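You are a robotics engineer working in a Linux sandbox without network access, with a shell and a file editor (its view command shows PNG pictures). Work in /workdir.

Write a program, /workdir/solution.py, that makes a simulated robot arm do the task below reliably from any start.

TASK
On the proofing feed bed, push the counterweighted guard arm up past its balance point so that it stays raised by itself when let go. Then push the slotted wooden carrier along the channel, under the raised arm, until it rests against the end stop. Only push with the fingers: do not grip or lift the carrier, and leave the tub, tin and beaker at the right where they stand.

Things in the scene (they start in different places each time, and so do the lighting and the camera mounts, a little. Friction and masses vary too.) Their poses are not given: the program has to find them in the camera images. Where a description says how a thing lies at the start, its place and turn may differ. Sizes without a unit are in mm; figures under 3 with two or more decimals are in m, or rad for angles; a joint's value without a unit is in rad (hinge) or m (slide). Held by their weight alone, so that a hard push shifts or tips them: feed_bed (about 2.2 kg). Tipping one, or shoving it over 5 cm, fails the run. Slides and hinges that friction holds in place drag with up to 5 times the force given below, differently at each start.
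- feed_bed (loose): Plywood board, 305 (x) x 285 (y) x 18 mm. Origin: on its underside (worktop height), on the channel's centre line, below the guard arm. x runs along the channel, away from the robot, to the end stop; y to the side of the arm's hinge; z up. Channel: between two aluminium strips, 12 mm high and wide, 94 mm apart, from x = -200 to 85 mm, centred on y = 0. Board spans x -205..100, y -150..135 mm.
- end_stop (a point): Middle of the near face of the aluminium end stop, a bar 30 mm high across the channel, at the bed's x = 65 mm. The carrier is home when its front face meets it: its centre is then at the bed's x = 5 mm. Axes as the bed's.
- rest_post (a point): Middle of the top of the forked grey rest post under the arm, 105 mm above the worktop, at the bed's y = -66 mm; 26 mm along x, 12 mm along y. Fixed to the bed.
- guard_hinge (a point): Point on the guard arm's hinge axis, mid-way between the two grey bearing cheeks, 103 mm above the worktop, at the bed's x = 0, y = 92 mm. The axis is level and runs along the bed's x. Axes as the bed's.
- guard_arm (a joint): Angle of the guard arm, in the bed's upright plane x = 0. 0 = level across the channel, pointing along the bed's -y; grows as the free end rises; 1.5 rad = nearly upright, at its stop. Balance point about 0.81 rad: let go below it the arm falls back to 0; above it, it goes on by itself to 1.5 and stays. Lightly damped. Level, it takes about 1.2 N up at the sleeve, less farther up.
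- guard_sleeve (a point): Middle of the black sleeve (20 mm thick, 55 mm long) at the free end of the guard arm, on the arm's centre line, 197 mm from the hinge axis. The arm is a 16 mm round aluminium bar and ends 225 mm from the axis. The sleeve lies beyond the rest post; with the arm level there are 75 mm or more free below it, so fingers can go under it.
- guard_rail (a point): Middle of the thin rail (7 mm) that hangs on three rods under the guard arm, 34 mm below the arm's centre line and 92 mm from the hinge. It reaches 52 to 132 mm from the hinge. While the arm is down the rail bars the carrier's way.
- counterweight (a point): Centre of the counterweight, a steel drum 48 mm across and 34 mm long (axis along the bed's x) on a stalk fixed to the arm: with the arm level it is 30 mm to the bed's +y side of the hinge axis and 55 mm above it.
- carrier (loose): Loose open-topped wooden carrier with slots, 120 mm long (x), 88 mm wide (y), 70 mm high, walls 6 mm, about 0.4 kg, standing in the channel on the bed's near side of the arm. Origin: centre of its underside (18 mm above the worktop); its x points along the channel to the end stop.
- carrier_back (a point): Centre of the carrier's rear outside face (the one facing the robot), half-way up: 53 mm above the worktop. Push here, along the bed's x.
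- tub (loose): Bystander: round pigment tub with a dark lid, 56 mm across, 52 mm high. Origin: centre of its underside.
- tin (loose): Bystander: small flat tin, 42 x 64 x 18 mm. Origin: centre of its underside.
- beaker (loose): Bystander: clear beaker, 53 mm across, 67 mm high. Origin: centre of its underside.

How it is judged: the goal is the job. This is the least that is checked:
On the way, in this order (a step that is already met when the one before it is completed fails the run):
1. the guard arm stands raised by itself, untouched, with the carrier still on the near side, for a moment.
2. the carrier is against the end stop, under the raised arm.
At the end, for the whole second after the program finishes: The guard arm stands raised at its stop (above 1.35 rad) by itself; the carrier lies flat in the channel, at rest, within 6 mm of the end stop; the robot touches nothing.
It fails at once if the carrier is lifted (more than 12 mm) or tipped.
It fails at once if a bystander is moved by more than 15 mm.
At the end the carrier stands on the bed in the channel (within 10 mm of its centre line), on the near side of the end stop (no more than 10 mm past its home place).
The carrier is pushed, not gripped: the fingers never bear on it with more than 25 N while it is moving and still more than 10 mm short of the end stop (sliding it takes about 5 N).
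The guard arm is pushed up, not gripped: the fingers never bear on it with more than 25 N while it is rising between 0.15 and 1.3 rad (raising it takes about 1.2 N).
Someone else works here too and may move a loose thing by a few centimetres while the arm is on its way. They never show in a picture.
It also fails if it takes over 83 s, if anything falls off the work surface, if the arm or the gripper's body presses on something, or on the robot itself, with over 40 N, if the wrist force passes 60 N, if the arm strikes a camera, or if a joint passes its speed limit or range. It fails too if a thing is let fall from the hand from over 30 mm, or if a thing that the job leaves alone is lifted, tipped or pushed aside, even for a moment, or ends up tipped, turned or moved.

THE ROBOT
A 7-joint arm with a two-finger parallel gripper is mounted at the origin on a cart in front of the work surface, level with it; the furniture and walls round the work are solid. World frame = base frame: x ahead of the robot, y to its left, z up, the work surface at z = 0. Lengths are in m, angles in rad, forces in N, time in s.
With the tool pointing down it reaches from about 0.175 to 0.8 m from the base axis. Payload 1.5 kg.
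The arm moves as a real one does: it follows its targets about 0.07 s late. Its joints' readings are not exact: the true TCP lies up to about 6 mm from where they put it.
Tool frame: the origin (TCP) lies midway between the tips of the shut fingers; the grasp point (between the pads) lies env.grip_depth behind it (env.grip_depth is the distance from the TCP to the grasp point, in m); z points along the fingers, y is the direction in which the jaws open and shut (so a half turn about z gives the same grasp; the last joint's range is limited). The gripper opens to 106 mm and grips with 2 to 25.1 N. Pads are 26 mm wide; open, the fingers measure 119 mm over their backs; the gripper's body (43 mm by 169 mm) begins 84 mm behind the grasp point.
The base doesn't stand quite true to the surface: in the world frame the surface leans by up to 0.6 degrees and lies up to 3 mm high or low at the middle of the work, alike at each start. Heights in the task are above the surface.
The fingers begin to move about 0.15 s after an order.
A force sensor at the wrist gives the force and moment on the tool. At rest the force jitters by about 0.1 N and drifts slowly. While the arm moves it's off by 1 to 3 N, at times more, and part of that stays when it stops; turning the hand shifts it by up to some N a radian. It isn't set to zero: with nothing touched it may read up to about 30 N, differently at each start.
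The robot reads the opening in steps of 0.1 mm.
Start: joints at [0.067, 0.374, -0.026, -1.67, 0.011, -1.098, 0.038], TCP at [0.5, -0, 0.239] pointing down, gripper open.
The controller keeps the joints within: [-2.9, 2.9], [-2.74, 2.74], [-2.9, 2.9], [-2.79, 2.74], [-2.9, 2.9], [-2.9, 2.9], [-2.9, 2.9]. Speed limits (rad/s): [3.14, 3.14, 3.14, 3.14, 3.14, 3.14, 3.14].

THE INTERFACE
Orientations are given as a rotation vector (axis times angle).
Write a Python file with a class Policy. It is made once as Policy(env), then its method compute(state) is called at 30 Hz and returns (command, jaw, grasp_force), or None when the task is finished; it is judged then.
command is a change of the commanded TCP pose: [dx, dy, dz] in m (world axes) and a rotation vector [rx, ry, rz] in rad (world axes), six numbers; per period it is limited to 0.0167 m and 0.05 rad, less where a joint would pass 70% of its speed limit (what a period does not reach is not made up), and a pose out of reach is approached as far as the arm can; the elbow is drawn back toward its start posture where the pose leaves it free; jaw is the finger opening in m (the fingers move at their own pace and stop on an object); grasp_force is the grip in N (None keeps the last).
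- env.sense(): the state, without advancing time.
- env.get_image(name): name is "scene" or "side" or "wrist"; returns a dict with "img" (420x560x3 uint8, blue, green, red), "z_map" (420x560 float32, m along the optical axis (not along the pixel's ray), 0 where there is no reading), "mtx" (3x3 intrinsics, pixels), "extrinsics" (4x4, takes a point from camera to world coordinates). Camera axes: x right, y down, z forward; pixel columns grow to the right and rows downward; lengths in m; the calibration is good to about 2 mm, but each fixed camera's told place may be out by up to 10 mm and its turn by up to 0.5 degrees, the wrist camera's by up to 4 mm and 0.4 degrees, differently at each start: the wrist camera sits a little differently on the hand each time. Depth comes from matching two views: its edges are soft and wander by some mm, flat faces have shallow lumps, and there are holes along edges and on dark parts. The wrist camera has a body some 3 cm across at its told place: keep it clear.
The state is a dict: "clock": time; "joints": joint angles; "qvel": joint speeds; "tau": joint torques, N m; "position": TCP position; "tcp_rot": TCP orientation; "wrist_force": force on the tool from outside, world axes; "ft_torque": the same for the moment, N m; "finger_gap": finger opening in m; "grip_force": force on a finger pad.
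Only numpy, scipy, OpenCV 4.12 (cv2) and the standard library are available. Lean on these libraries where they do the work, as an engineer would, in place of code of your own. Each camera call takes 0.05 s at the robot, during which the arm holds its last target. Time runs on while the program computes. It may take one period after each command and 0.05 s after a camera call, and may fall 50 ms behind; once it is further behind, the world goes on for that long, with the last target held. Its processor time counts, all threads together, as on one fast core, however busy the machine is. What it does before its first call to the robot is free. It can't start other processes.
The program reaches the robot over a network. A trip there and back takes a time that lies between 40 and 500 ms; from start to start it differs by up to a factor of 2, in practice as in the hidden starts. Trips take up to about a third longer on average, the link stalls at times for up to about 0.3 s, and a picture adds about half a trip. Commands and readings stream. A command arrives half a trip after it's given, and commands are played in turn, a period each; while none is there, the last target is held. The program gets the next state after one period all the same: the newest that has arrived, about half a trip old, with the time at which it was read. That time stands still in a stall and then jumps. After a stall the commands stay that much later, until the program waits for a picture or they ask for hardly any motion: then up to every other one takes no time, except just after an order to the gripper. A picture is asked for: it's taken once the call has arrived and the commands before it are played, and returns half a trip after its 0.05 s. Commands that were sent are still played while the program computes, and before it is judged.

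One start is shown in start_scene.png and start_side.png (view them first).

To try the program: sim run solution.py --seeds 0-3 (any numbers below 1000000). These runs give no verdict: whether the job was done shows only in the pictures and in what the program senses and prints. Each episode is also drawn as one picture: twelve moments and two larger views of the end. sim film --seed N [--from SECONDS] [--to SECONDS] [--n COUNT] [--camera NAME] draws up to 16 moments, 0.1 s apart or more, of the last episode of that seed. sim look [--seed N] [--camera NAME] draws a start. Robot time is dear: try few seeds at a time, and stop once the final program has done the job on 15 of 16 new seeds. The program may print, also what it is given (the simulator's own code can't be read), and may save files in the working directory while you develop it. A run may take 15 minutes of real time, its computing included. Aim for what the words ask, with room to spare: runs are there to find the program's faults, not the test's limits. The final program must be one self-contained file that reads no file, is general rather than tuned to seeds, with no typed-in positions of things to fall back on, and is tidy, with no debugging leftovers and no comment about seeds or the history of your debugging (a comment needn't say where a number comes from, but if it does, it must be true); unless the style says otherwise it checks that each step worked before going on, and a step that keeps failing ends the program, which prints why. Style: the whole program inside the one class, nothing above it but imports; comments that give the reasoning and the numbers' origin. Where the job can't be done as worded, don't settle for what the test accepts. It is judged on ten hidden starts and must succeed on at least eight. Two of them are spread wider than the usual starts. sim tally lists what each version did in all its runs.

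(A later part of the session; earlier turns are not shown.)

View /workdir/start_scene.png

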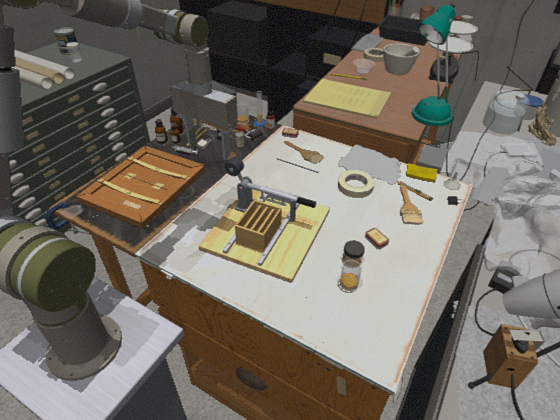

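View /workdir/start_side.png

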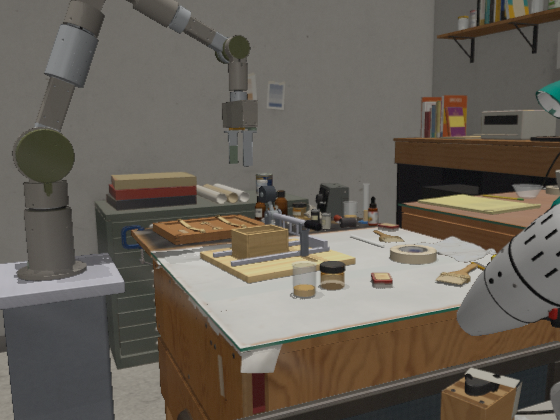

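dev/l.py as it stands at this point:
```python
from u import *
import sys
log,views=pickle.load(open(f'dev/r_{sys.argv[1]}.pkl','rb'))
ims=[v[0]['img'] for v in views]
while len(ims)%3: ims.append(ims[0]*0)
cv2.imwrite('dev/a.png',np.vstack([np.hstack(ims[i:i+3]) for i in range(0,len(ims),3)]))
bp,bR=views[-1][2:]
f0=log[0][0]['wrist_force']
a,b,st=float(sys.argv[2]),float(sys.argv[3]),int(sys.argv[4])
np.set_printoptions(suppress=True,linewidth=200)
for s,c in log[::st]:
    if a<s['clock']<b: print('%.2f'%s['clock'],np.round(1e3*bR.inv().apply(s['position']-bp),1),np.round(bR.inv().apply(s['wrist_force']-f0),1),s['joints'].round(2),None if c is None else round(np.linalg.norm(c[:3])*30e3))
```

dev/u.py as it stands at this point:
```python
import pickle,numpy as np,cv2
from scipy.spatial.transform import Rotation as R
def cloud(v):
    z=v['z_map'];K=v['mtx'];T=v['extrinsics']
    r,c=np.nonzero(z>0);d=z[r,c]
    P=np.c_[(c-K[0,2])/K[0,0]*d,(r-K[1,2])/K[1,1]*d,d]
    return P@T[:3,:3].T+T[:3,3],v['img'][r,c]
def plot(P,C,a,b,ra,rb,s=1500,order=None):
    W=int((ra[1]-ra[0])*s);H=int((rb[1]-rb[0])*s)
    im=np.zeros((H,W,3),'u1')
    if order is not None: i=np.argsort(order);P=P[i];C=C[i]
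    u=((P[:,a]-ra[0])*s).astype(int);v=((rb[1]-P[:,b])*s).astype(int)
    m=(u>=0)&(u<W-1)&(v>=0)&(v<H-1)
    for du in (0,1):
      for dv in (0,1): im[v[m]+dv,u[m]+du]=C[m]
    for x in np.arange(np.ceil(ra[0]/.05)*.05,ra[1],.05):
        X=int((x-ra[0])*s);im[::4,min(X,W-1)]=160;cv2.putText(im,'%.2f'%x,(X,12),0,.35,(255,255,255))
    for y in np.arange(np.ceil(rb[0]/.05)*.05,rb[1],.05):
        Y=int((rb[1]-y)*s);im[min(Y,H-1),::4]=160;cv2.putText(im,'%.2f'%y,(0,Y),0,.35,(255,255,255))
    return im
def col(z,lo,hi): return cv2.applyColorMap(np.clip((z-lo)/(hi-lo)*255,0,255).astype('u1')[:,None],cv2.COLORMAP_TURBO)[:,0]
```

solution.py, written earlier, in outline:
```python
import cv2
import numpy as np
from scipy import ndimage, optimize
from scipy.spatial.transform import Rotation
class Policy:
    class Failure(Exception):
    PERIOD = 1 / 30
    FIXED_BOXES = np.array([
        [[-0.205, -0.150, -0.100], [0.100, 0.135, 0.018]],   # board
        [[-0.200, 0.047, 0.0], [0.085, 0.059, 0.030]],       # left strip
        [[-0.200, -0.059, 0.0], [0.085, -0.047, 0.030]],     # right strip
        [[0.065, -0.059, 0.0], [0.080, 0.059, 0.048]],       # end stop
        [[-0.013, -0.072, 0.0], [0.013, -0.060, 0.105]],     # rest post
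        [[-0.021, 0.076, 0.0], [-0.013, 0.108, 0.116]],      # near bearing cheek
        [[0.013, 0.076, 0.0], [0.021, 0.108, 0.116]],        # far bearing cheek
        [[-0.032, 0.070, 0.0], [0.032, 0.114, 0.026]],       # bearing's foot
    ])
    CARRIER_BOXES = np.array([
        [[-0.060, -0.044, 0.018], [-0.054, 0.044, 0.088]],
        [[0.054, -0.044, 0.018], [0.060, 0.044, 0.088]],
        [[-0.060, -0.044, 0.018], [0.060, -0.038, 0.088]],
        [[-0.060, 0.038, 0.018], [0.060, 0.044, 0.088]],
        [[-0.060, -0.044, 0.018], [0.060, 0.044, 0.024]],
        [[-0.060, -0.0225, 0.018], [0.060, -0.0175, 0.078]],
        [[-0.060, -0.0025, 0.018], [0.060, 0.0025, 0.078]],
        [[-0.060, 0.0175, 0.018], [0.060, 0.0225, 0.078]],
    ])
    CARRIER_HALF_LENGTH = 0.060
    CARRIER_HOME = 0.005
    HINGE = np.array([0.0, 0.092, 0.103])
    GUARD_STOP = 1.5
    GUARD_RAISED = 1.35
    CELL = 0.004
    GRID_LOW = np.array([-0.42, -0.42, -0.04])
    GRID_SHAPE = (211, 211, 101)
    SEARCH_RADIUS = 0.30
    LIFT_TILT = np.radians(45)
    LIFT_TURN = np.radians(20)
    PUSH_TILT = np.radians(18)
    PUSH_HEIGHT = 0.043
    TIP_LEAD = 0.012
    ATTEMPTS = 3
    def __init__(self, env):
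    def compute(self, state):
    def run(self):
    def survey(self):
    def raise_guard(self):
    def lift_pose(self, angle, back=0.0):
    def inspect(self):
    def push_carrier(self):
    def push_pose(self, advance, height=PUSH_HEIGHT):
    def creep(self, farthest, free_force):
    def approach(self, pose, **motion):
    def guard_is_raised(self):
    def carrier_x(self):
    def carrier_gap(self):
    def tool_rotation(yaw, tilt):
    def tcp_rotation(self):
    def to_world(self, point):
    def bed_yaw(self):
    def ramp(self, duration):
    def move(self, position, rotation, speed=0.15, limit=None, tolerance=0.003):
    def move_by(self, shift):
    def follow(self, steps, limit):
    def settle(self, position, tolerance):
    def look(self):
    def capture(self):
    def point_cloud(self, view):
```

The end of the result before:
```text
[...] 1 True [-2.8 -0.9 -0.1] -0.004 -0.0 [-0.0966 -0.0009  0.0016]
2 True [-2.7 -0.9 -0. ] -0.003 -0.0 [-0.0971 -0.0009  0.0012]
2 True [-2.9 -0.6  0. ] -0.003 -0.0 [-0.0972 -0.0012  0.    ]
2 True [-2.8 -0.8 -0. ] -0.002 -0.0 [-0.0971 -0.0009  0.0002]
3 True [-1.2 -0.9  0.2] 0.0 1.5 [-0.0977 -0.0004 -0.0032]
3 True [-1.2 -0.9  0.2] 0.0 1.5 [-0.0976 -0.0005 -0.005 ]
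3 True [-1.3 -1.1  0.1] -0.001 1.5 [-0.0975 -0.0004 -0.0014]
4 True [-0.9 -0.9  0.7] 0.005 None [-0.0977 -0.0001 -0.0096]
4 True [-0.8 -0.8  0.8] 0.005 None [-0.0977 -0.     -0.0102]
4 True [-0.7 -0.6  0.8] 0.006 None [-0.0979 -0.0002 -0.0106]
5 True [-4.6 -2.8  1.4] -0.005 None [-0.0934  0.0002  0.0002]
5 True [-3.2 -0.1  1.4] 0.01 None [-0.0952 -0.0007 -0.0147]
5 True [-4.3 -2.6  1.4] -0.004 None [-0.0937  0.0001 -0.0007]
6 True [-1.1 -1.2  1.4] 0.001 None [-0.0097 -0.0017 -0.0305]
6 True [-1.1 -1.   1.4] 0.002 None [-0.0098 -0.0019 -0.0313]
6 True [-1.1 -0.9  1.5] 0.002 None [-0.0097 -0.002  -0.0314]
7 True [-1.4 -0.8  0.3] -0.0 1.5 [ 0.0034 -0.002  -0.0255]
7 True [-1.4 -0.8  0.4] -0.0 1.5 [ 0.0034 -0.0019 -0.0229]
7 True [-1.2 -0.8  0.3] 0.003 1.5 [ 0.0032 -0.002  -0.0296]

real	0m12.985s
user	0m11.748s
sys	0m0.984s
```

```bash
cd /workdir; sim run dev/dbg.py --seeds 0,5,6 2>&1 || sim run dev/dbg.py --seeds 5-7
```

```text
seed 0: ran (49.48 s, 3.06 s of it while the program computed)
  peaks (forces smoothed over 0.04 s; joint_speed as a share of its limit): {'wrist_N': 10.42, 'joint_speed': 0.58}
  printed:
    t1.7 look True [ 568.2 -110.9   -5.4] [-0.002  0.009 -0.22 ] -0.002 [-83.6   1.4   9. ] tcp [-64.8  99.  363.8]
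    t6.4 look True [ 565.9 -111.1   -5.9] [-0.002  0.015 -0.215] -0.0 [-83.3   0.8   3.4] tcp [ -86.  -136.8  151.8]
    t10.0 look True [ 565.8 -111.3   -5.9] [-0.003  0.016 -0.215] 0.0 [-83.4   0.6   6.7] tcp [ -39.9 -120.9  102.7]
    t24.9 look True [ 568.2 -110.8   -4.5] [-0.001  0.008 -0.212] 1.497 [-83.4   1.3  -3.5] tcp [-1.604e+02 -1.000e-01  2.091e+02]
    t27.7 look True [ 568.9 -111.    -4. ] [-0.002  0.01  -0.206] None [-84.4   1.2  -6.7] tcp [-196.3    1.2  124.2]
    t32.1 look True [ 566.9 -109.2   -3.5] [-0.004  0.009 -0.198] None [-82.1  -0.4 -12.4] tcp [-194.     0.2   42.7]
    t47.6 look True [ 568.4 -111.5   -4.1] [-0.004  0.008 -0.209] 1.496 [  4.3   3.3 -12. ] tcp [-1.613e+02  2.000e-01  2.107e+02]
    Done: guard at 1.50 rad, carrier 0.7 mm from the stop.
    log 2
seed 5: ran (44.19 s, 2.73 s of it while the program computed)
  peaks (forces smoothed over 0.04 s; joint_speed as a share of its limit): {'wrist_N': 12.11, 'joint_speed': 0.61}
  printed:
    t1.5 look True [629.  -38.5  -6.9] [-0.006  0.009 -0.098] -0.002 [-104.2   -0.6  -12.5] tcp [-105.8   26.5  364.6]
    t5.8 look True [627.3 -36.9  -5.2] [-0.003  0.015 -0.107] -0.001 [-104.1   -1.3   -6. ] tcp [ -84.2 -139.9  150.1]
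    t9.3 look True [626.9 -37.3  -5.3] [-0.005  0.016 -0.105] -0.001 [-103.7   -1.1   -4.1] tcp [ -39.9 -120.7  102.6]
    t24.4 look True [628.8 -40.4  -5.2] [-0.006  0.008 -0.1  ] 1.502 [-103.8    0.4  -17.8] tcp [-160.2    3.5  210.7]
    t26.2 look True [628.9 -40.5  -5.6] [-0.006  0.007 -0.105] None [-104.2   -0.8  -10. ] tcp [-215.7   -1.2  125.4]
    t29.0 look True [628.7 -40.9  -5.1] [-0.007  0.007 -0.104] None [-104.7   -0.6   -9.3] tcp [-216.1    0.6   42.6]
    t42.4 look True [629.3 -40.3  -5.2] [-0.006  0.007 -0.097] 1.504 [ 3.8 -0.5  2.8] tcp [-160.2    0.7  209.9]
    Done: guard at 1.50 rad, carrier 1.2 mm from the stop.
    log 3
seed 6: ran (43.52 s, 2.93 s of it while the program computed)
  peaks (forces smoothed over 0.04 s; joint_speed as a share of its limit): {'wrist_N': 10.86, 'joint_speed': 0.5}
  printed:
    t1.6 look True [594.8 -76.5  -0.8] [-0.006  0.012 -0.058] -0.005 [-78.5   1.1   6.7] tcp [-73.4  70.5 359. ]
    t5.8 look True [592.4 -77.   -2.3] [-0.003  0.014 -0.058] -0.004 [-78.6  -0.   -4.1] tcp [ -84.8 -137.3  153.3]
    t9.3 look True [592.3 -77.   -2.5] [-0.004  0.014 -0.062] -0.003 [-78.3  -0.3  -2.7] tcp [ -39.4 -121.3  102.8]
    t22.6 look True [593.6 -76.9  -0.9] [-0.005  0.011 -0.06 ] 1.503 [-78.1   0.7   8.2] tcp [-1.601e+02 -1.000e-01  2.091e+02]
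    t24.4 look True [594.9 -76.6  -0.9] [-0.005  0.01  -0.054] 1.507 [-79.    0.3  -5.7] tcp [-191.4    0.8  124.7]
    t27.4 look True [593.6 -75.5  -0.6] [-0.006  0.008 -0.048] None [-77.4  -0.4 -13.6] tcp [-189.6    0.    43.3]
    t41.6 look True [593.8 -76.9  -0.9] [-0.005  0.01  -0.06 ] 1.503 [ 4.6  2.5 13.8] tcp [-160.9   -0.3  209.4]
    Done: guard at 1.50 rad, carrier 0.4 mm from the stop.
    log 1
seed 0 drawn, picture: /workdir/pics/film_9_0.png
seed 5 drawn, picture: /workdir/pics/film_9_5.png
seed 6 drawn, picture: /workdir/pics/film_9_6.png
3 run
```

```bash
cd /workdir; python3 dev/l.py 2 9 50 12; python3 dev/l.py 3 12 41 15 | cut -c1-60; sim film --seed 0 --from 12 --to 22 --n 12 --camera side
```

View /workdir/pics/film_9_0.png

```text
9.22 [ -41.9 -122.7  100.4] [-0.3 -0.1  0.1] [-0.75  0.6  -0.07 -2.1   1.7  -0.64 -2.48] 0
9.62 [ -41.9 -122.6  100.4] [-0.2  0.   0.1] [-0.74  0.6  -0.08 -2.09  1.7  -0.65 -2.48] 0
10.78 [ -41.2 -122.7   99.8] [-0.6 -0.3  0.3] [-0.73  0.6  -0.09 -2.09  1.71 -0.66 -2.48] 51
11.18 [ -29.8 -118.5   87.6] [-0.6  0.2 -0.4] [-0.71  0.64 -0.09 -2.07  1.75 -0.65 -2.51] 51
11.57 [ -16.5 -113.8   74. ] [-0.4  0.2  0. ] [-0.69  0.68 -0.09 -2.05  1.8  -0.65 -2.54] 51
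11.97 [  -2.6 -109.3   59.2] [-0.  -0.3 -0.1] [-0.66  0.73 -0.1  -2.02  1.85 -0.65 -2.56] 46
12.38 [  10.3 -104.5   45.9] [-0.4  0.3 -0. ] [-0.63  0.77 -0.11 -1.99  1.88 -0.66 -2.58] 0
12.78 [  12.1 -104.2   44.6] [-0.2  0.2  0. ] [-0.62  0.78 -0.12 -1.98  1.89 -0.66 -2.57] 0
13.18 [  12.  -104.1   44.5] [-0.1  0.2  0.1] [-0.61  0.78 -0.14 -1.98  1.89 -0.67 -2.57] 0
13.58 [  12.  -104.2   44.4] [-0.2  0.2  0.1] [-0.6   0.78 -0.14 -1.98  1.89 -0.68 -2.57] 5
13.97 [  11.8 -104.1   44.7] [-0.6  0.1  0.4] [-0.6   0.78 -0.15 -1.98  1.89 -0.68 -2.56] 46
14.38 [  11.3 -104.8   61.7] [ 0.1 -0.4 -0.9] [-0.59  0.74 -0.15 -1.98  1.84 -0.66 -2.5 ] 46
14.77 [  10.9 -104.2   79.4] [-2.   0.2  0.1] [-0.59  0.7  -0.15 -1.98  1.79 -0.65 -2.43] 46
15.18 [  10.4 -101.8   97.8] [-2.4 -1.  -0.5] [-0.58  0.65 -0.15 -1.98  1.73 -0.63 -2.36] 45
15.57 [ 10.6 -97.3 115.4] [-2.2 -1.8 -0.2] [-0.57  0.61 -0.14 -1.98  1.68 -0.61 -2.29] 45
15.96 [ 11.1 -91.2 132.7] [-1.5 -1.4 -0.4] [-0.56  0.57 -0.13 -1.98  1.63 -0.59 -2.22] 45
16.38 [ 10.2 -82.6 149.7] [-0.4 -0.5 -0.6] [-0.54  0.53 -0.12 -1.98  1.58 -0.57 -2.14] 45
16.77 [  9.4 -76.3 162.6] [-0.7 -0.1 -0.1] [-0.53  0.49 -0.11 -1.98  1.53 -0.55 -2.08] 44
17.18 [  9.5 -66.4 177.9] [-0.3 -0.3  0. ] [-0.5   0.45 -0.1  -1.99  1.49 -0.53 -2.  ] 44
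17.57 [  9.2 -55.2 191.6] [-0.5  0.1 -0.5] [-0.48  0.42 -0.09 -1.99  1.44 -0.5  -1.93] 44
17.97 [  8.9 -43.1 204. ] [-0.3  0.3  0.4] [-0.46  0.38 -0.08 -1.99  1.39 -0.48 -1.85] 44
18.38 [  8.6 -29.7 215.7] [-0.1  0.3  0.6] [-0.43  0.35 -0.07 -1.99  1.34 -0.46 -1.77] 43
18.78 [  8.4 -15.4 226. ] [-0.2  0.2  0.4] [-0.39  0.33 -0.06 -1.99  1.3  -0.43 -1.69] 43
19.18 [  8.2  -0.5 234.9] [-0.7 -0.1  0.3] [-0.36  0.3  -0.05 -1.99  1.25 -0.4  -1.62] 43
19.58 [  7.9  15.1 242.2] [ 0.1  0.3 -0.1] [-0.32  0.28 -0.04 -2.    1.21 -0.37 -1.54] 0
19.98 [  7.8  22.6 244.9] [-0.2  0.1  0.1] [-0.31  0.27 -0.02 -2.    1.19 -0.36 -1.5 ] 0
20.38 [  7.9  21.9 244.9] [-0.2  0.1  0.1] [-0.32  0.27 -0.01 -2.    1.18 -0.35 -1.5 ] 0
20.77 [  7.9  21.9 244.9] [-0.2  0.1  0. ] [-0.33  0.27 -0.   -2.    1.18 -0.35 -1.49] 0
21.17 [  7.9  21.8 244.9] [-0.2  0.2  0.1] [-0.33  0.27  0.01 -2.01  1.17 -0.35 -1.49] 105
21.58 [ -5.2  16.9 258.3] [-0.5  0.5 -0.3] [-0.33  0.23 -0.01 -2.02  1.11 -0.37 -1.43] 150
21.97 [-44.    3.7 299.6] [-0.7  0.5  0.4] [-0.3   0.1  -0.08 -2.04  0.94 -0.45 -1.27] 15
22.38 [-66.6  -4.  322.6] [-0.1  0.3  0. ] [-0.29  0.03 -0.11 -2.05  0.85 -0.5  -1.18] 15
22.77 [-69.4  -4.5 317.3] [ 0.  -0.3  0.1] [-0.28  0.03 -0.11 -2.06  0.83 -0.49 -1.14] 152
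23.16 [-101.9   -2.4  278.1] [-0.9  0.7 -0. ] [-0.18  0.01 -0.1  -2.16  0.53 -0.36 -0.71] 152
23.56 [-139.2   -0.2  233. ] [ 0.8  0.6 -0.1] [-0.03  0.03 -0.11 -2.29  0.04 -0.27 -0.03] 30
23.97 [-158.8    0.8  208.2] [0.3 0.2 0. ] [ 0.09  0.07 -0.18 -2.33 -0.19 -0.26  0.3 ] 0
25.42 [-158.9    0.4  208. ] [0.1 0.2 0.1] [ 0.12  0.08 -0.21 -2.33 -0.18 -0.26  0.29] 46
25.82 [-161.     0.7  200.3] [ 0.3 -0.2  0.6] [ 0.11  0.1  -0.21 -2.33 -0.15 -0.25  0.27] 152
26.20 [-182.9    1.   149.1] [-0.1 -0.4 -0.9] [ 0.06  0.19 -0.16 -2.36 -0.06 -0.23  0.17] 15
26.62 [-194.2    1.3  123.7] [-0.   0.1  0.1] [ 0.03  0.25 -0.14 -2.37 -0.01 -0.21  0.12] 0
26.92 [-194.     1.2  123.9] [ 0.2  0.  -0.1] [ 0.04  0.25 -0.15 -2.37  0.01 -0.21  0.11] 0
28.38 [-193.9    1.2  123.9] [0.2 0.1 0.1] [ 0.06  0.26 -0.17 -2.36  0.03 -0.21  0.09] 46
28.78 [-193.4    1.1  119.1] [0.1 0.2 0. ] [ 0.06  0.27 -0.17 -2.37  0.04 -0.2   0.07] 51
29.18 [-193.8    0.9  102.1] [ 0.4 -0.2 -0.1] [ 0.03  0.31 -0.15 -2.38  0.08 -0.13  0.04] 51
29.57 [-193.8    0.7   82.3] [-0.1  0.1  0.1] [ 0.    0.37 -0.11 -2.41  0.11 -0.06  0.01] 51
29.98 [-193.8    0.4   61.5] [ 0.3  0.7 -0.2] [-0.03  0.42 -0.08 -2.43  0.13  0.02 -0.02] 5
30.38 [-194.     0.2   43.8] [ 0.3  0.4 -0.4] [-0.06  0.47 -0.05 -2.44  0.15  0.08 -0.04] 0
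30.75 [-194.2    0.2   42.5] [-0.   0.3  0.1] [-0.06  0.48 -0.04 -2.44  0.16  0.09 -0.05] 0
31.18 [-194.8    0.1   42.4] [0.  0.1 0.2] [-0.06  0.47 -0.04 -2.44  0.17  0.09 -0.06] 0
32.66 [-194.     0.2   42.7] [0.3 0.1 0. ] [-0.07  0.47 -0.04 -2.44  0.18  0.08 -0.08] 24
33.06 [-188.4    0.6   43.2] [-0.1  0.2  0.1] [-0.07  0.48 -0.04 -2.42  0.18  0.07 -0.08] 41
33.47 [-172.2    0.1   42.9] [-0.2  0.3  0.2] [-0.07  0.49 -0.04 -2.38  0.18  0.04 -0.09] 8
33.86 [-164.1   -0.    43. ] [0.2 0.1 0.2] [-0.07  0.5  -0.05 -2.36  0.18  0.03 -0.1 ] 0
34.26 [-163.9    0.    43. ] [-0.1 -0.1  0.2] [-0.07  0.5  -0.05 -2.36  0.19  0.03 -0.11] 25
34.67 [-155.4   -0.3   43. ] [-0.   0.3  0.3] [-0.07  0.51 -0.05 -2.33  0.19  0.01 -0.11] 25
35.07 [-146.4   -0.3   42.7] [-1.6 -0.3  0.3] [-0.07  0.52 -0.05 -2.31  0.2  -0.01 -0.11] 25
35.48 [-135.6    0.    42.9] [-1.8 -0.4 -0.3] [-0.07  0.53 -0.06 -2.28  0.2  -0.03 -0.12] 25
35.88 [-125.5    0.    43. ] [-1.5 -0.3 -0.8] [-0.07  0.54 -0.06 -2.25  0.2  -0.04 -0.12] 25
36.27 [-115.6    0.    43. ] [-1.6 -0.3 -0.9] [-0.07  0.55 -0.07 -2.22  0.2  -0.06 -0.12] 25
36.67 [-105.6   -0.    43. ] [-1.3 -0.2 -1.1] [-0.07  0.56 -0.07 -2.19  0.2  -0.08 -0.12] 25
37.08 [-95.3   0.   43. ] [-1.3 -0.5 -0.7] [-0.07  0.57 -0.08 -2.16  0.19 -0.1  -0.12] 25
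37.45 [-85.9  -0.   43. ] [-1.1 -0.3 -1.1] [-0.07  0.58 -0.08 -2.14  0.19 -0.11 -0.12] 10
37.86 [-78.9   0.   43.1] [-1.3 -0.3 -0.8] [-0.07  0.59 -0.08 -2.12  0.19 -0.12 -0.11] 3
38.27 [-78.4  -0.   43.1] [-1.  -0.2 -1.1] [-0.07  0.59 -0.08 -2.12  0.19 -0.12 -0.11] 3
38.64 [-77.2  -0.   43.1] [-1.3 -0.1 -0.9] [-0.07  0.59 -0.08 -2.11  0.19 -0.13 -0.11] 3
39.08 [-75.9   0.   43.1] [-1.2  0.  -0.9] [-0.07  0.59 -0.08 -2.11  0.19 -0.13 -0.11] 3
39.47 [-74.7   0.   43.1] [-1.4 -0.1 -0.8] [-0.07  0.59 -0.08 -2.11  0.19 -0.13 -0.12] 3
39.87 [-73.6   0.   43.1] [-1.3 -0.1 -0.7] [-0.07  0.6  -0.08 -2.1   0.19 -0.13 -0.12] 3
40.27 [-72.4   0.   43.1] [-1.4 -0.2 -0.8] [-0.07  0.6  -0.08 -2.1   0.19 -0.13 -0.12] 3
40.67 [-71.1   0.   43.1] [-1.3 -0.1 -0.8] [-0.07  0.6  -0.08 -2.1   0.19 -0.14 -0.11] 3
41.06 [-70.    0.   43.1] [-1.4 -0.2 -0.8] [-0.07  0.6  -0.08 -2.09  0.19 -0.14 -0.11] 3
41.48 [-68.7   0.   43.1] [-1.2 -0.  -0.9] [-0.07  0.6  -0.08 -2.09  0.19 -0.14 -0.11] 3
41.86 [-67.6   0.1  43.1] [-1.4 -0.2 -0.8] [-0.07  0.6  -0.08 -2.09  0.19 -0.14 -0.11] 3
42.25 [-66.4   0.1  43.1] [-1.  -0.3 -0.9] [-0.07  0.6  -0.09 -2.08  0.19 -0.14 -0.11] 3
42.66 [-65.2   0.1  43.1] [-1.1 -0.3 -0.8] [-0.07  0.61 -0.09 -2.08  0.19 -0.15 -0.11] 3
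43.08 [-64.6   0.   43. ] [-2.5 -0.2  0.5] [-0.07  0.61 -0.09 -2.08  0.19 -0.15 -0.11] 3
43.46 [-64.3  -0.   42.8] [-5.8  0.2  3.5] [-0.07  0.61 -0.09 -2.07  0.19 -0.15 -0.11] 3
43.87 [-64.2   0.   42.6] [-8.   0.4  6.3] [-0.07  0.61 -0.09 -2.07  0.19 -0.16 -0.11] 94
44.27 [-70.4   0.   44.4] [ 1.   0.4 -0. ] [-0.07  0.6  -0.08 -2.1   0.19 -0.13 -0.12] 0
44.66 [-85.3   0.   43.7] [0.3 0.2 0. ] [-0.07  0.58 -0.08 -2.14  0.2  -0.11 -0.12] 96
45.08 [-87.6  -0.2  65.3] [ 0.3 -0.3 -0.4] [-0.05  0.53 -0.11 -2.13  0.19 -0.18 -0.11] 112
45.44 [-87.2  -0.2 118.3] [-0.1 -0.1  0.1] [ 0.    0.43 -0.16 -2.08  0.16 -0.32 -0.08] 0
45.84 [-87.4  -0.4 123.3] [-0.   0.   0.1] [ 0.01  0.42 -0.17 -2.08  0.15 -0.33 -0.07] 93
46.26 [-92.9  -0.4 130.4] [ 0.8 -0.2 -0.2] [ 0.01  0.4  -0.17 -2.1   0.15 -0.32 -0.07] 154
46.67 [-131.7   -0.4  177.5] [-0.5  0.7 -0. ] [ 0.13  0.24 -0.27 -2.21  0.11 -0.28 -0.02] 31
47.08 [-159.8   -0.1  211.1] [-0.4 -0.   0.6] [ 0.3   0.12 -0.4  -2.27 -0.01 -0.27  0.12] 0
12.11 [ 12.3 -98.5  46.7] [-0.4 -0.2 -0.3] [-0.44  0.8  -0.1
12.61 [ 12.3 -98.5  46.6] [-0.5 -0.2 -0.4] [-0.43  0.8  -0.1
13.11 [ 11.9 -98.5  50.6] [-0.1  0.  -2.3] [-0.43  0.8  -0.1
13.60 [ 11.6 -98.9  74. ] [-0.8  0.6 -1.5] [-0.42  0.75 -0.1
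14.10 [ 11.5 -96.1  96.9] [-1.2  0.5 -1.5] [-0.41  0.69 -0.1
14.61 [ 11.3 -91.  119.6] [-1.1  0.  -1.4] [-0.4   0.64 -0.0
15.09 [ 10.6 -83.9 140. ] [-0.5 -0.2 -1.2] [-0.39  0.6  -0.0
15.60 [  9.3 -76.  155.3] [-0.7 -0.7 -2.2] [-0.38  0.56 -0.0
16.11 [  9.5 -63.6 176.1] [-0.6 -0.6 -0.8] [-0.35  0.51 -0.0
16.61 [  9.1 -50.  193.6] [-0.1 -0.5 -1.1] [-0.33  0.47 -0.0
17.09 [  8.5 -35.2 208.8] [-0.1 -0.3 -0.1] [-0.3   0.44 -0.0
17.60 [  8.  -18.  222.8] [-0.6 -0.5 -0.4] [-0.26  0.4  -0.0
18.11 [  7.4   0.4 234.7] [-0.1 -0.1 -0.3] [-0.22  0.38 -0.0
18.60 [  6.8  19.4 244.1] [-0.  -0.2 -0.4] [-0.18  0.36  0. 
19.10 [  6.6  27.6 247.2] [-0.5 -0.4 -0.5] [-0.17  0.35  0.0
19.61 [  6.7  27.1 247.3] [-0.4 -0.4 -0.4] [-0.19  0.34  0.0
20.10 [  6.6  27.1 247.2] [-0.4 -0.3 -0.2] [-0.21  0.34  0.0
20.60 [ -4.2  22.8 258.5] [-0.   0.  -0.6] [-0.22  0.3   0.0
21.11 [-54.8   4.3 312.8] [-0.4  0.   0.8] [-0.19  0.15 -0.0
21.60 [-67.3   0.2 324.4] [-0.6 -0.3 -0.2] [-0.18  0.11 -0.0
22.11 [-99.4   1.4 285.3] [ 0.2  0.8 -0.6] [-0.02  0.12 -0.1
22.61 [-147.3    3.6  226.6] [-0.5 -0.2 -0.2] [ 0.34  0.21 -
23.11 [-160.2    2.9  210.5] [-0.  -0.1 -0.4] [ 0.42  0.24 -
23.59 [-160.1    2.9  210.7] [-0.3 -0.1 -0.2] [ 0.41  0.24 -
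24.78 [-160.1    2.9  210.8] [-0.3 -0.2 -0.3] [ 0.4   0.23 -
25.26 [-171.9    2.3  192.7] [0.3 0.1 0.1] [ 0.36  0.25 -0.3
25.77 [-212.    -0.7  130.4] [-0.3 -0.5  0.4] [ 0.26  0.32 -
26.90 [-215.5   -0.3  124.5] [0.  0.2 0.1] [ 0.25  0.33 -0.2
27.40 [-215.8   -0.4  101.3] [-0.1 -0.2 -0.5] [ 0.21  0.38 -
27.89 [-215.9    0.    76.6] [ 0.1  0.3 -0.1] [ 0.17  0.43 -
28.38 [-216.     0.4   51.7] [ 0.1 -0.4 -0.2] [ 0.13  0.49 -
29.55 [-216.2    0.5   42.6] [-0.1 -0.1 -0.2] [ 0.12  0.52 -
30.06 [-202.9    0.5   42.7] [-0.1 -0.2 -0. ] [ 0.11  0.53 -
30.55 [-187.1   -0.    43. ] [ 0.  0. -0.] [ 0.11  0.54 -0.0
31.06 [-184.1    0.    43. ] [-0.3  0.  -0. ] [ 0.11  0.55 -
31.56 [-172.3   -0.1   42.7] [-2.  -0.5 -0.3] [ 0.11  0.56 -
32.04 [-159.7    0.    42.9] [-1.4 -0.1 -1. ] [ 0.1   0.57 -
32.56 [-146.6   -0.    43. ] [-1.3  0.1 -1.1] [ 0.1   0.58 -
33.05 [-134.3   -0.    43. ] [-1.2 -0.1 -1.4] [ 0.1   0.6  -
33.55 [-121.7   -0.    43. ] [-1.5 -0.4 -1.1] [ 0.1   0.61 -
33.94 [-111.9   -0.    43. ] [-1.2 -0.3 -1. ] [ 0.09  0.62 -
34.55 [-98.8  -0.1  43.1] [-1.6  0.2  0.4] [ 0.09  0.64 -0.1
35.06 [-86.2  -0.3  43.1] [-2.1  0.1  0.4] [ 0.09  0.65 -0.1
35.55 [-78.9  -0.3  43.1] [-1.6 -0.3  0.5] [ 0.08  0.66 -0.1
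36.06 [-77.7  -0.   43.1] [-1.6 -0.1  0.3] [ 0.08  0.66 -0.1
36.56 [-76.2   0.1  43.1] [-1.6 -0.2  0.5] [ 0.08  0.66 -0.1
37.06 [-74.6   0.   43. ] [-1.8 -0.1  0.3] [ 0.08  0.66 -0.1
37.56 [-73.6  -0.   43.1] [-1.6 -0.3  0.4] [ 0.08  0.66 -0.1
38.05 [-72.2  -0.   43. ] [-1.7  0.   0.5] [ 0.08  0.67 -0.1
38.55 [-71.6  -0.2  42.9] [-4.6 -0.   3.2] [ 0.08  0.67 -0.1
39.04 [-71.5  -0.3  42.6] [-7.5  0.1  6.2] [ 0.08  0.67 -0.1
39.55 [-74.   -0.5  43.5] [1.2 0.3 0.5] [ 0.08  0.66 -0.1  -
40.05 [-92.6   0.1  43.5] [-0.2 -0.1 -0.2] [ 0.08  0.64 -0.1
40.56 [-94.6  -0.5 101.9] [-0.6  0.1  0.4] [ 0.12  0.53 -0.1
picture: /workdir/pics/part_0_0.png
```

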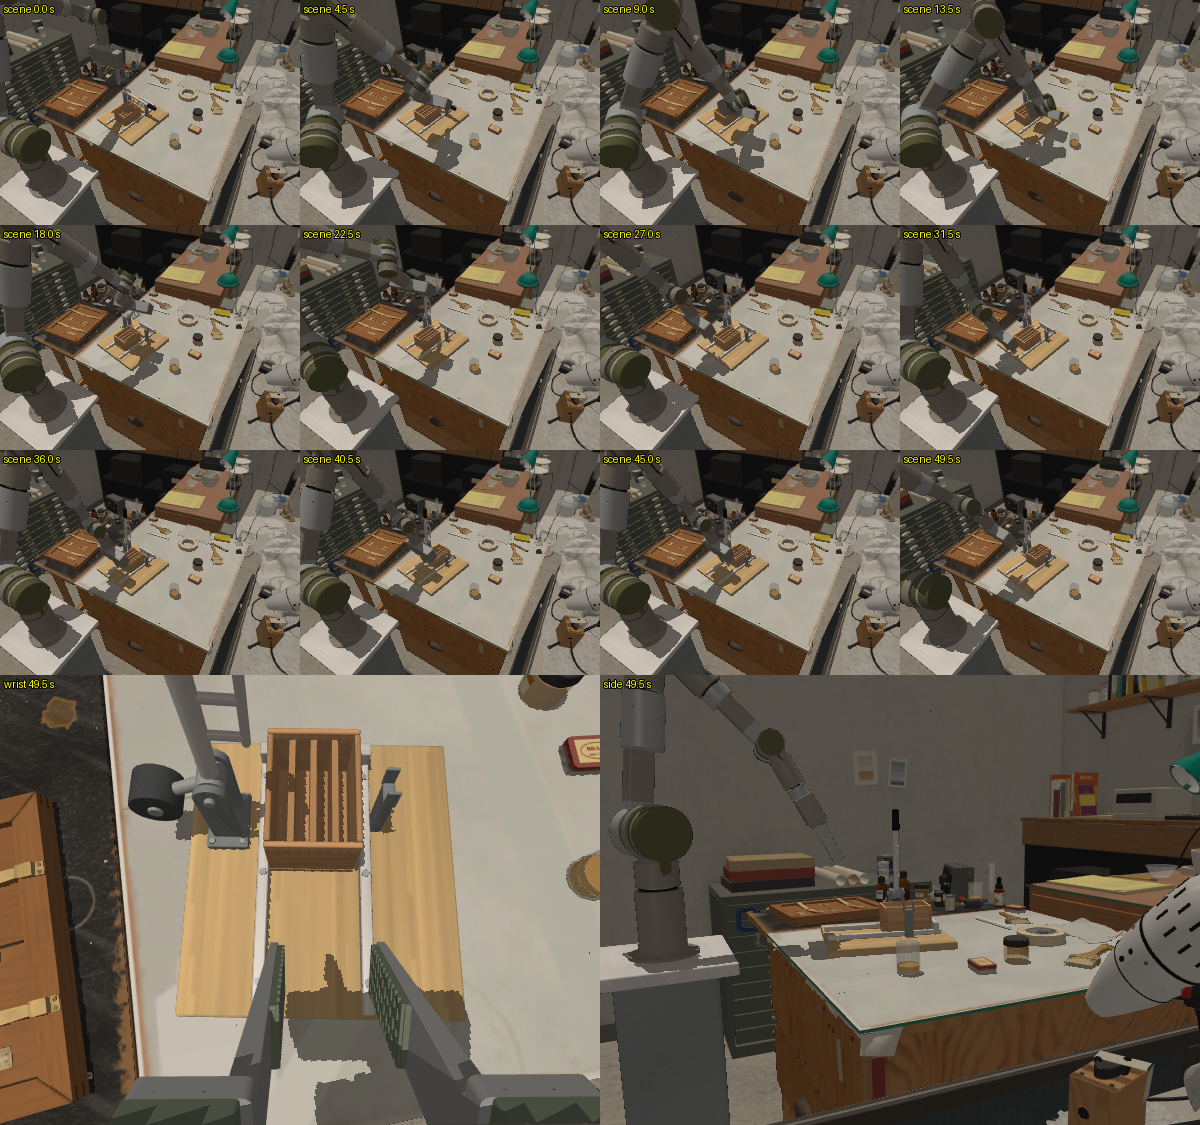

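```bash
cd /workdir; cat > dev/k.py <<'E'
import sys;sys.path.insert(0,'/workdir')
from u import *
from scipy.optimize import least_squares
np.set_printoptions(suppress=True,precision=3,linewidth=200)
S=[s for k in range(4) for s,c in pickle.load(open(f'dev/r_{k}.pkl','rb'))[0][::25]]
Q=np.array([s['joints'] for s in S]);P=np.array([s['position'] for s in S]);Rr=R.from_rotvec([s['tcp_rot'] for s in S])
ax=np.array([[0,0,1],[0,1,0],[0,0,1],[0,-1,0],[0,0,1],[0,-1,0],[0,0,1.]])
def fk(q,o,jac=False):
    o=o.reshape(8,3);r=R.identity(len(q));p=np.zeros((len(q),3));A=[];O=[]
    for i in range(7):
        p=p+r.apply(o[i]);A.append(r.apply(ax[i]));O.append(p);r=r*R.from_rotvec(q[:,i,None]*ax[i])
    p=p+r.apply(o[7]);r=r*R.from_euler('z',np.pi)
    if jac: return p,r,np.stack([np.c_[np.cross(a,p-c),a] for a,c in zip(A,O)],2)
    return p,r
o0=np.zeros((8,3));o0[1,2]=.3;o0[3,2]=.45;o0[5,2]=.38;o0[7,2]=.32;o0=o0.ravel()
f=least_squares(lambda o:np.r_[(fk(Q,o)[0]-P).ravel(),1e-3*(o-o0)],o0);o=f.x
print(o.reshape(8,3),abs(f.fun).max(),(fk(Q,o)[1]*Rr.inv()).magnitude().max())
from solution import Policy
q0=np.array([0.067,0.374,-0.026,-1.67,0.011,-1.098,0.038])
beds=np.array([[x,y,w] for x in(.52,.58,.68) for y in(-.16,-.06,.02) for w in(-.4,0,.4)]+[[.568,-.111,-.22],[.617,-.05,.19]])
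p=Policy.__new__(Policy)
for turn in (20,10):
  Policy.LIFT_TURN=np.radians(turn);W=[]
  for b in beds:
    p.bed_position=np.r_[b[:2],0];p.bed_rotation=R.from_euler('z',b[2]);p.carrier=[-.11]
    w=[(np.array([.53,0,.35]),p.tool_rotation(0,.29)),p.lift_pose(-.13,.15),p.lift_pose(-.13),p.lift_pose(.5),p.lift_pose(1.15),p.lift_pose(1.15,.11),(p.to_world([-.16,0,.21]),p.tool_rotation(b[2],.49)),p.push_pose(-.04,.125),p.push_pose(-.04),p.push_pose(.115)]
    W.append(w)
  q=np.tile(q0,(len(beds),1));H=[];V=[]
  for j in range(len(W[0])):
    tp=np.array([w[j][0] for w in W]);tr=R.concatenate([w[j][1] for w in W]);N=100
    for n in range(N):
        pp,r,J=fk(q,o,True);e=np.c_[tp-pp,(tr*r.inv()).as_rotvec()]/(N-n)
        Ji=np.linalg.pinv(J);z=.003*(q0-q)
        dq=(Ji@e[...,None])[...,0]+z-(Ji@J@z[...,None])[...,0];q=q+dq;H.append(q);V.append(abs(dq).max(1))
  H=np.array(H);print(turn)
  for i,b in enumerate(beds): print(b,abs(H[:,i]).max(0),np.max(V,0)[i].round(3))
E
python3 dev/k.py
```

View /workdir/pics/part_0_0.png

```text
[[ 0.     0.    -0.007]
 [-0.     0.049  0.293]
 [ 0.     0.049  0.008]
 [-0.    -0.037  0.458]
 [ 0.    -0.037 -0.004]
 [-0.    -0.023  0.376]
 [ 0.    -0.023 -0.003]
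 [-0.    -0.     0.317]] 4.8549969210395174e-05 9.407912570453643e-16
20
[ 0.52 -0.16 -0.4 ] [0.915 0.774 0.499 2.585 2.028 1.097 2.649] 0.045
[ 0.52 -0.16  0.  ] [1.032 0.764 0.378 2.511 1.357 1.097 2.388] 0.031
[ 0.52 -0.16  0.4 ] [1.043 0.851 0.306 2.2   0.869 1.249 2.132] 0.03
[ 0.52 -0.06 -0.4 ] [1.318 0.802 1.35  2.456 2.287 1.097 2.739] 0.07
[ 0.52 -0.06  0.  ] [0.876 0.736 0.417 2.705 1.698 1.097 2.617] 0.034
[ 0.52 -0.06  0.4 ] [0.923 0.783 0.279 2.387 1.029 1.128 2.252] 0.029
[ 0.52  0.02 -0.4 ] [1.499 0.828 1.428 2.578 2.49  1.097 2.796] 0.167
[0.52 0.02 0.  ] [0.716 0.741 0.694 2.85  1.95  1.097 2.725] 0.324
[0.52 0.02 0.4 ] [0.811 0.747 0.354 2.525 1.235 1.097 2.372] 0.029
[ 0.58 -0.16 -0.4 ] [0.915 0.783 0.823 2.374 2.029 1.097 2.546] 0.044
[ 0.58 -0.16  0.  ] [1.009 0.792 0.246 2.39  1.245 1.097 2.207] 0.028
[ 0.58 -0.16  0.4 ] [1.01  0.902 0.387 2.114 0.802 1.178 1.977] 0.028
[ 0.58 -0.06 -0.4 ] [1.102 0.803 1.122 2.375 2.289 1.097 2.649] 0.079
[ 0.58 -0.06  0.  ] [0.873 0.753 0.186 2.514 1.62  1.097 2.467] 0.031
[ 0.58 -0.06  0.4 ] [0.903 0.83  0.374 2.287 0.905 1.097 2.059] 0.027
[ 0.58  0.02 -0.4 ] [1.295 0.753 1.107 2.689 0.542 1.097 0.457] 0.133
[0.58 0.02 0.  ] [0.737 0.75  0.296 2.509 1.896 1.097 2.595] 0.036
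[0.58 0.02 0.4 ] [0.806 0.79  0.381 2.404 1.058 1.097 2.14 ] 0.026
[ 0.68 -0.16 -0.4 ] [1.177 0.811 0.678 2.14  1.939 1.097 2.409] 0.069
[ 0.68 -0.16  0.  ] [0.976 0.87  0.422 2.158 0.935 1.097 1.819] 0.023
[ 0.68 -0.16  0.4 ] [0.944 1.016 0.493 1.932 0.652 1.097 1.744] 0.025
[ 0.68 -0.06 -0.4 ] [1.126 0.798 1.006 2.405 0.683 1.097 0.89 ] 0.054
[ 0.68 -0.06  0.  ] [0.9   0.818 0.509 2.236 1.154 1.097 1.968] 0.025
[ 0.68 -0.06  0.4 ] [0.859 0.936 0.508 2.083 0.719 1.097 1.777] 0.023
[ 0.68  0.02 -0.4 ] [0.946 0.837 0.784 2.37  0.3   1.097 0.585] 0.017
[0.68 0.02 0.  ] [0.86  0.796 0.518 2.222 1.626 1.097 2.356] 0.029
[0.68 0.02 0.4 ] [0.783 0.893 0.532 2.169 0.77  1.097 1.784] 0.022
[ 0.568 -0.111 -0.22 ] [0.893 0.76  0.485 2.505 1.883 1.097 2.568] 0.037
[ 0.617 -0.05   0.19 ] [0.882 0.802 0.375 2.36  1.117 1.097 2.095] 0.026
10
[ 0.52 -0.16 -0.4 ] [0.957 0.808 1.21  2.544 2.247 1.097 2.642] 0.07
[ 0.52 -0.16  0.  ] [0.999 0.757 0.329 2.499 1.638 1.097 2.495] 0.033
[ 0.52 -0.16  0.4 ] [1.034 0.817 0.26  2.195 1.    1.13  2.165] 0.029
[ 0.52 -0.06 -0.4 ] [1.39  0.678 1.35  2.732 0.592 1.097 0.239] 0.123
[ 0.52 -0.06  0.  ] [0.818 0.754 0.465 2.706 1.963 1.097 2.664] 0.04
[ 0.52 -0.06  0.4 ] [0.905 0.759 0.23  2.38  1.268 1.097 2.345] 0.029
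[ 0.52  0.02 -0.4 ] [1.564 0.878 1.357 2.639 0.71  1.097 0.898] 0.068
[0.52 0.02 0.  ] [1.484 0.772 1.3   2.659 2.183 1.097 2.717] 0.052
[0.52 0.02 0.4 ] [0.783 0.734 0.303 2.513 1.537 1.097 2.515] 0.03
[ 0.58 -0.16 -0.4 ] [0.887 0.818 0.968 2.356 2.255 1.097 2.58 ] 0.092
[ 0.58 -0.16  0.  ] [0.992 0.776 0.224 2.381 1.552 1.097 2.347] 0.03
[ 0.58 -0.16  0.4 ] [1.004 0.863 0.349 2.11  0.891 1.097 1.985] 0.027
[ 0.58 -0.06 -0.4 ] [1.095 0.702 1.065 2.561 0.441 1.097 0.348] 0.021
[ 0.58 -0.06  0.  ] [0.837 0.765 0.342 2.505 1.926 1.097 2.545] 0.038
[ 0.58 -0.06  0.4 ] [0.893 0.799 0.349 2.282 1.101 1.097 2.122] 0.026
[ 0.58  0.02 -0.4 ] [1.311 0.828 1.158 2.487 0.479 1.097 0.543] 0.024
[0.58 0.02 0.  ] [0.858 0.779 0.759 2.482 2.149 1.097 2.609] 0.054
[0.58 0.02 0.4 ] [0.792 0.767 0.342 2.396 1.348 1.097 2.284] 0.027
[ 0.68 -0.16 -0.4 ] [1.    0.778 0.689 2.293 0.473 1.097 0.657] 0.031
[ 0.68 -0.16  0.  ] [1.002 0.844 0.512 2.162 1.067 1.097 1.817] 0.023
[ 0.68 -0.16  0.4 ] [0.946 0.966 0.471 1.932 0.717 1.097 1.721] 0.023
[ 0.68 -0.06 -0.4 ] [0.736 0.803 0.731 2.288 0.284 1.097 0.424] 0.016
[ 0.68 -0.06  0.  ] [1.015 0.804 0.647 2.219 1.721 1.097 2.37 ] 0.033
[ 0.68 -0.06  0.4 ] [0.862 0.896 0.496 2.084 0.806 1.097 1.756] 0.022
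[ 0.68  0.02 -0.4 ] [0.96  0.844 0.862 2.243 0.314 1.097 0.567] 0.015
[0.68 0.02 0.  ] [1.21  0.789 1.157 2.26  1.074 1.097 1.511] 0.054
[0.68 0.02 0.4 ] [0.794 0.861 0.536 2.171 0.89  1.097 1.766] 0.022
[ 0.568 -0.111 -0.22 ] [0.829 0.789 0.799 2.485 2.131 1.097 2.58 ] 0.053
[ 0.617 -0.05   0.19 ] [0.878 0.781 0.334 2.352 1.44  1.097 2.268] 0.027
```

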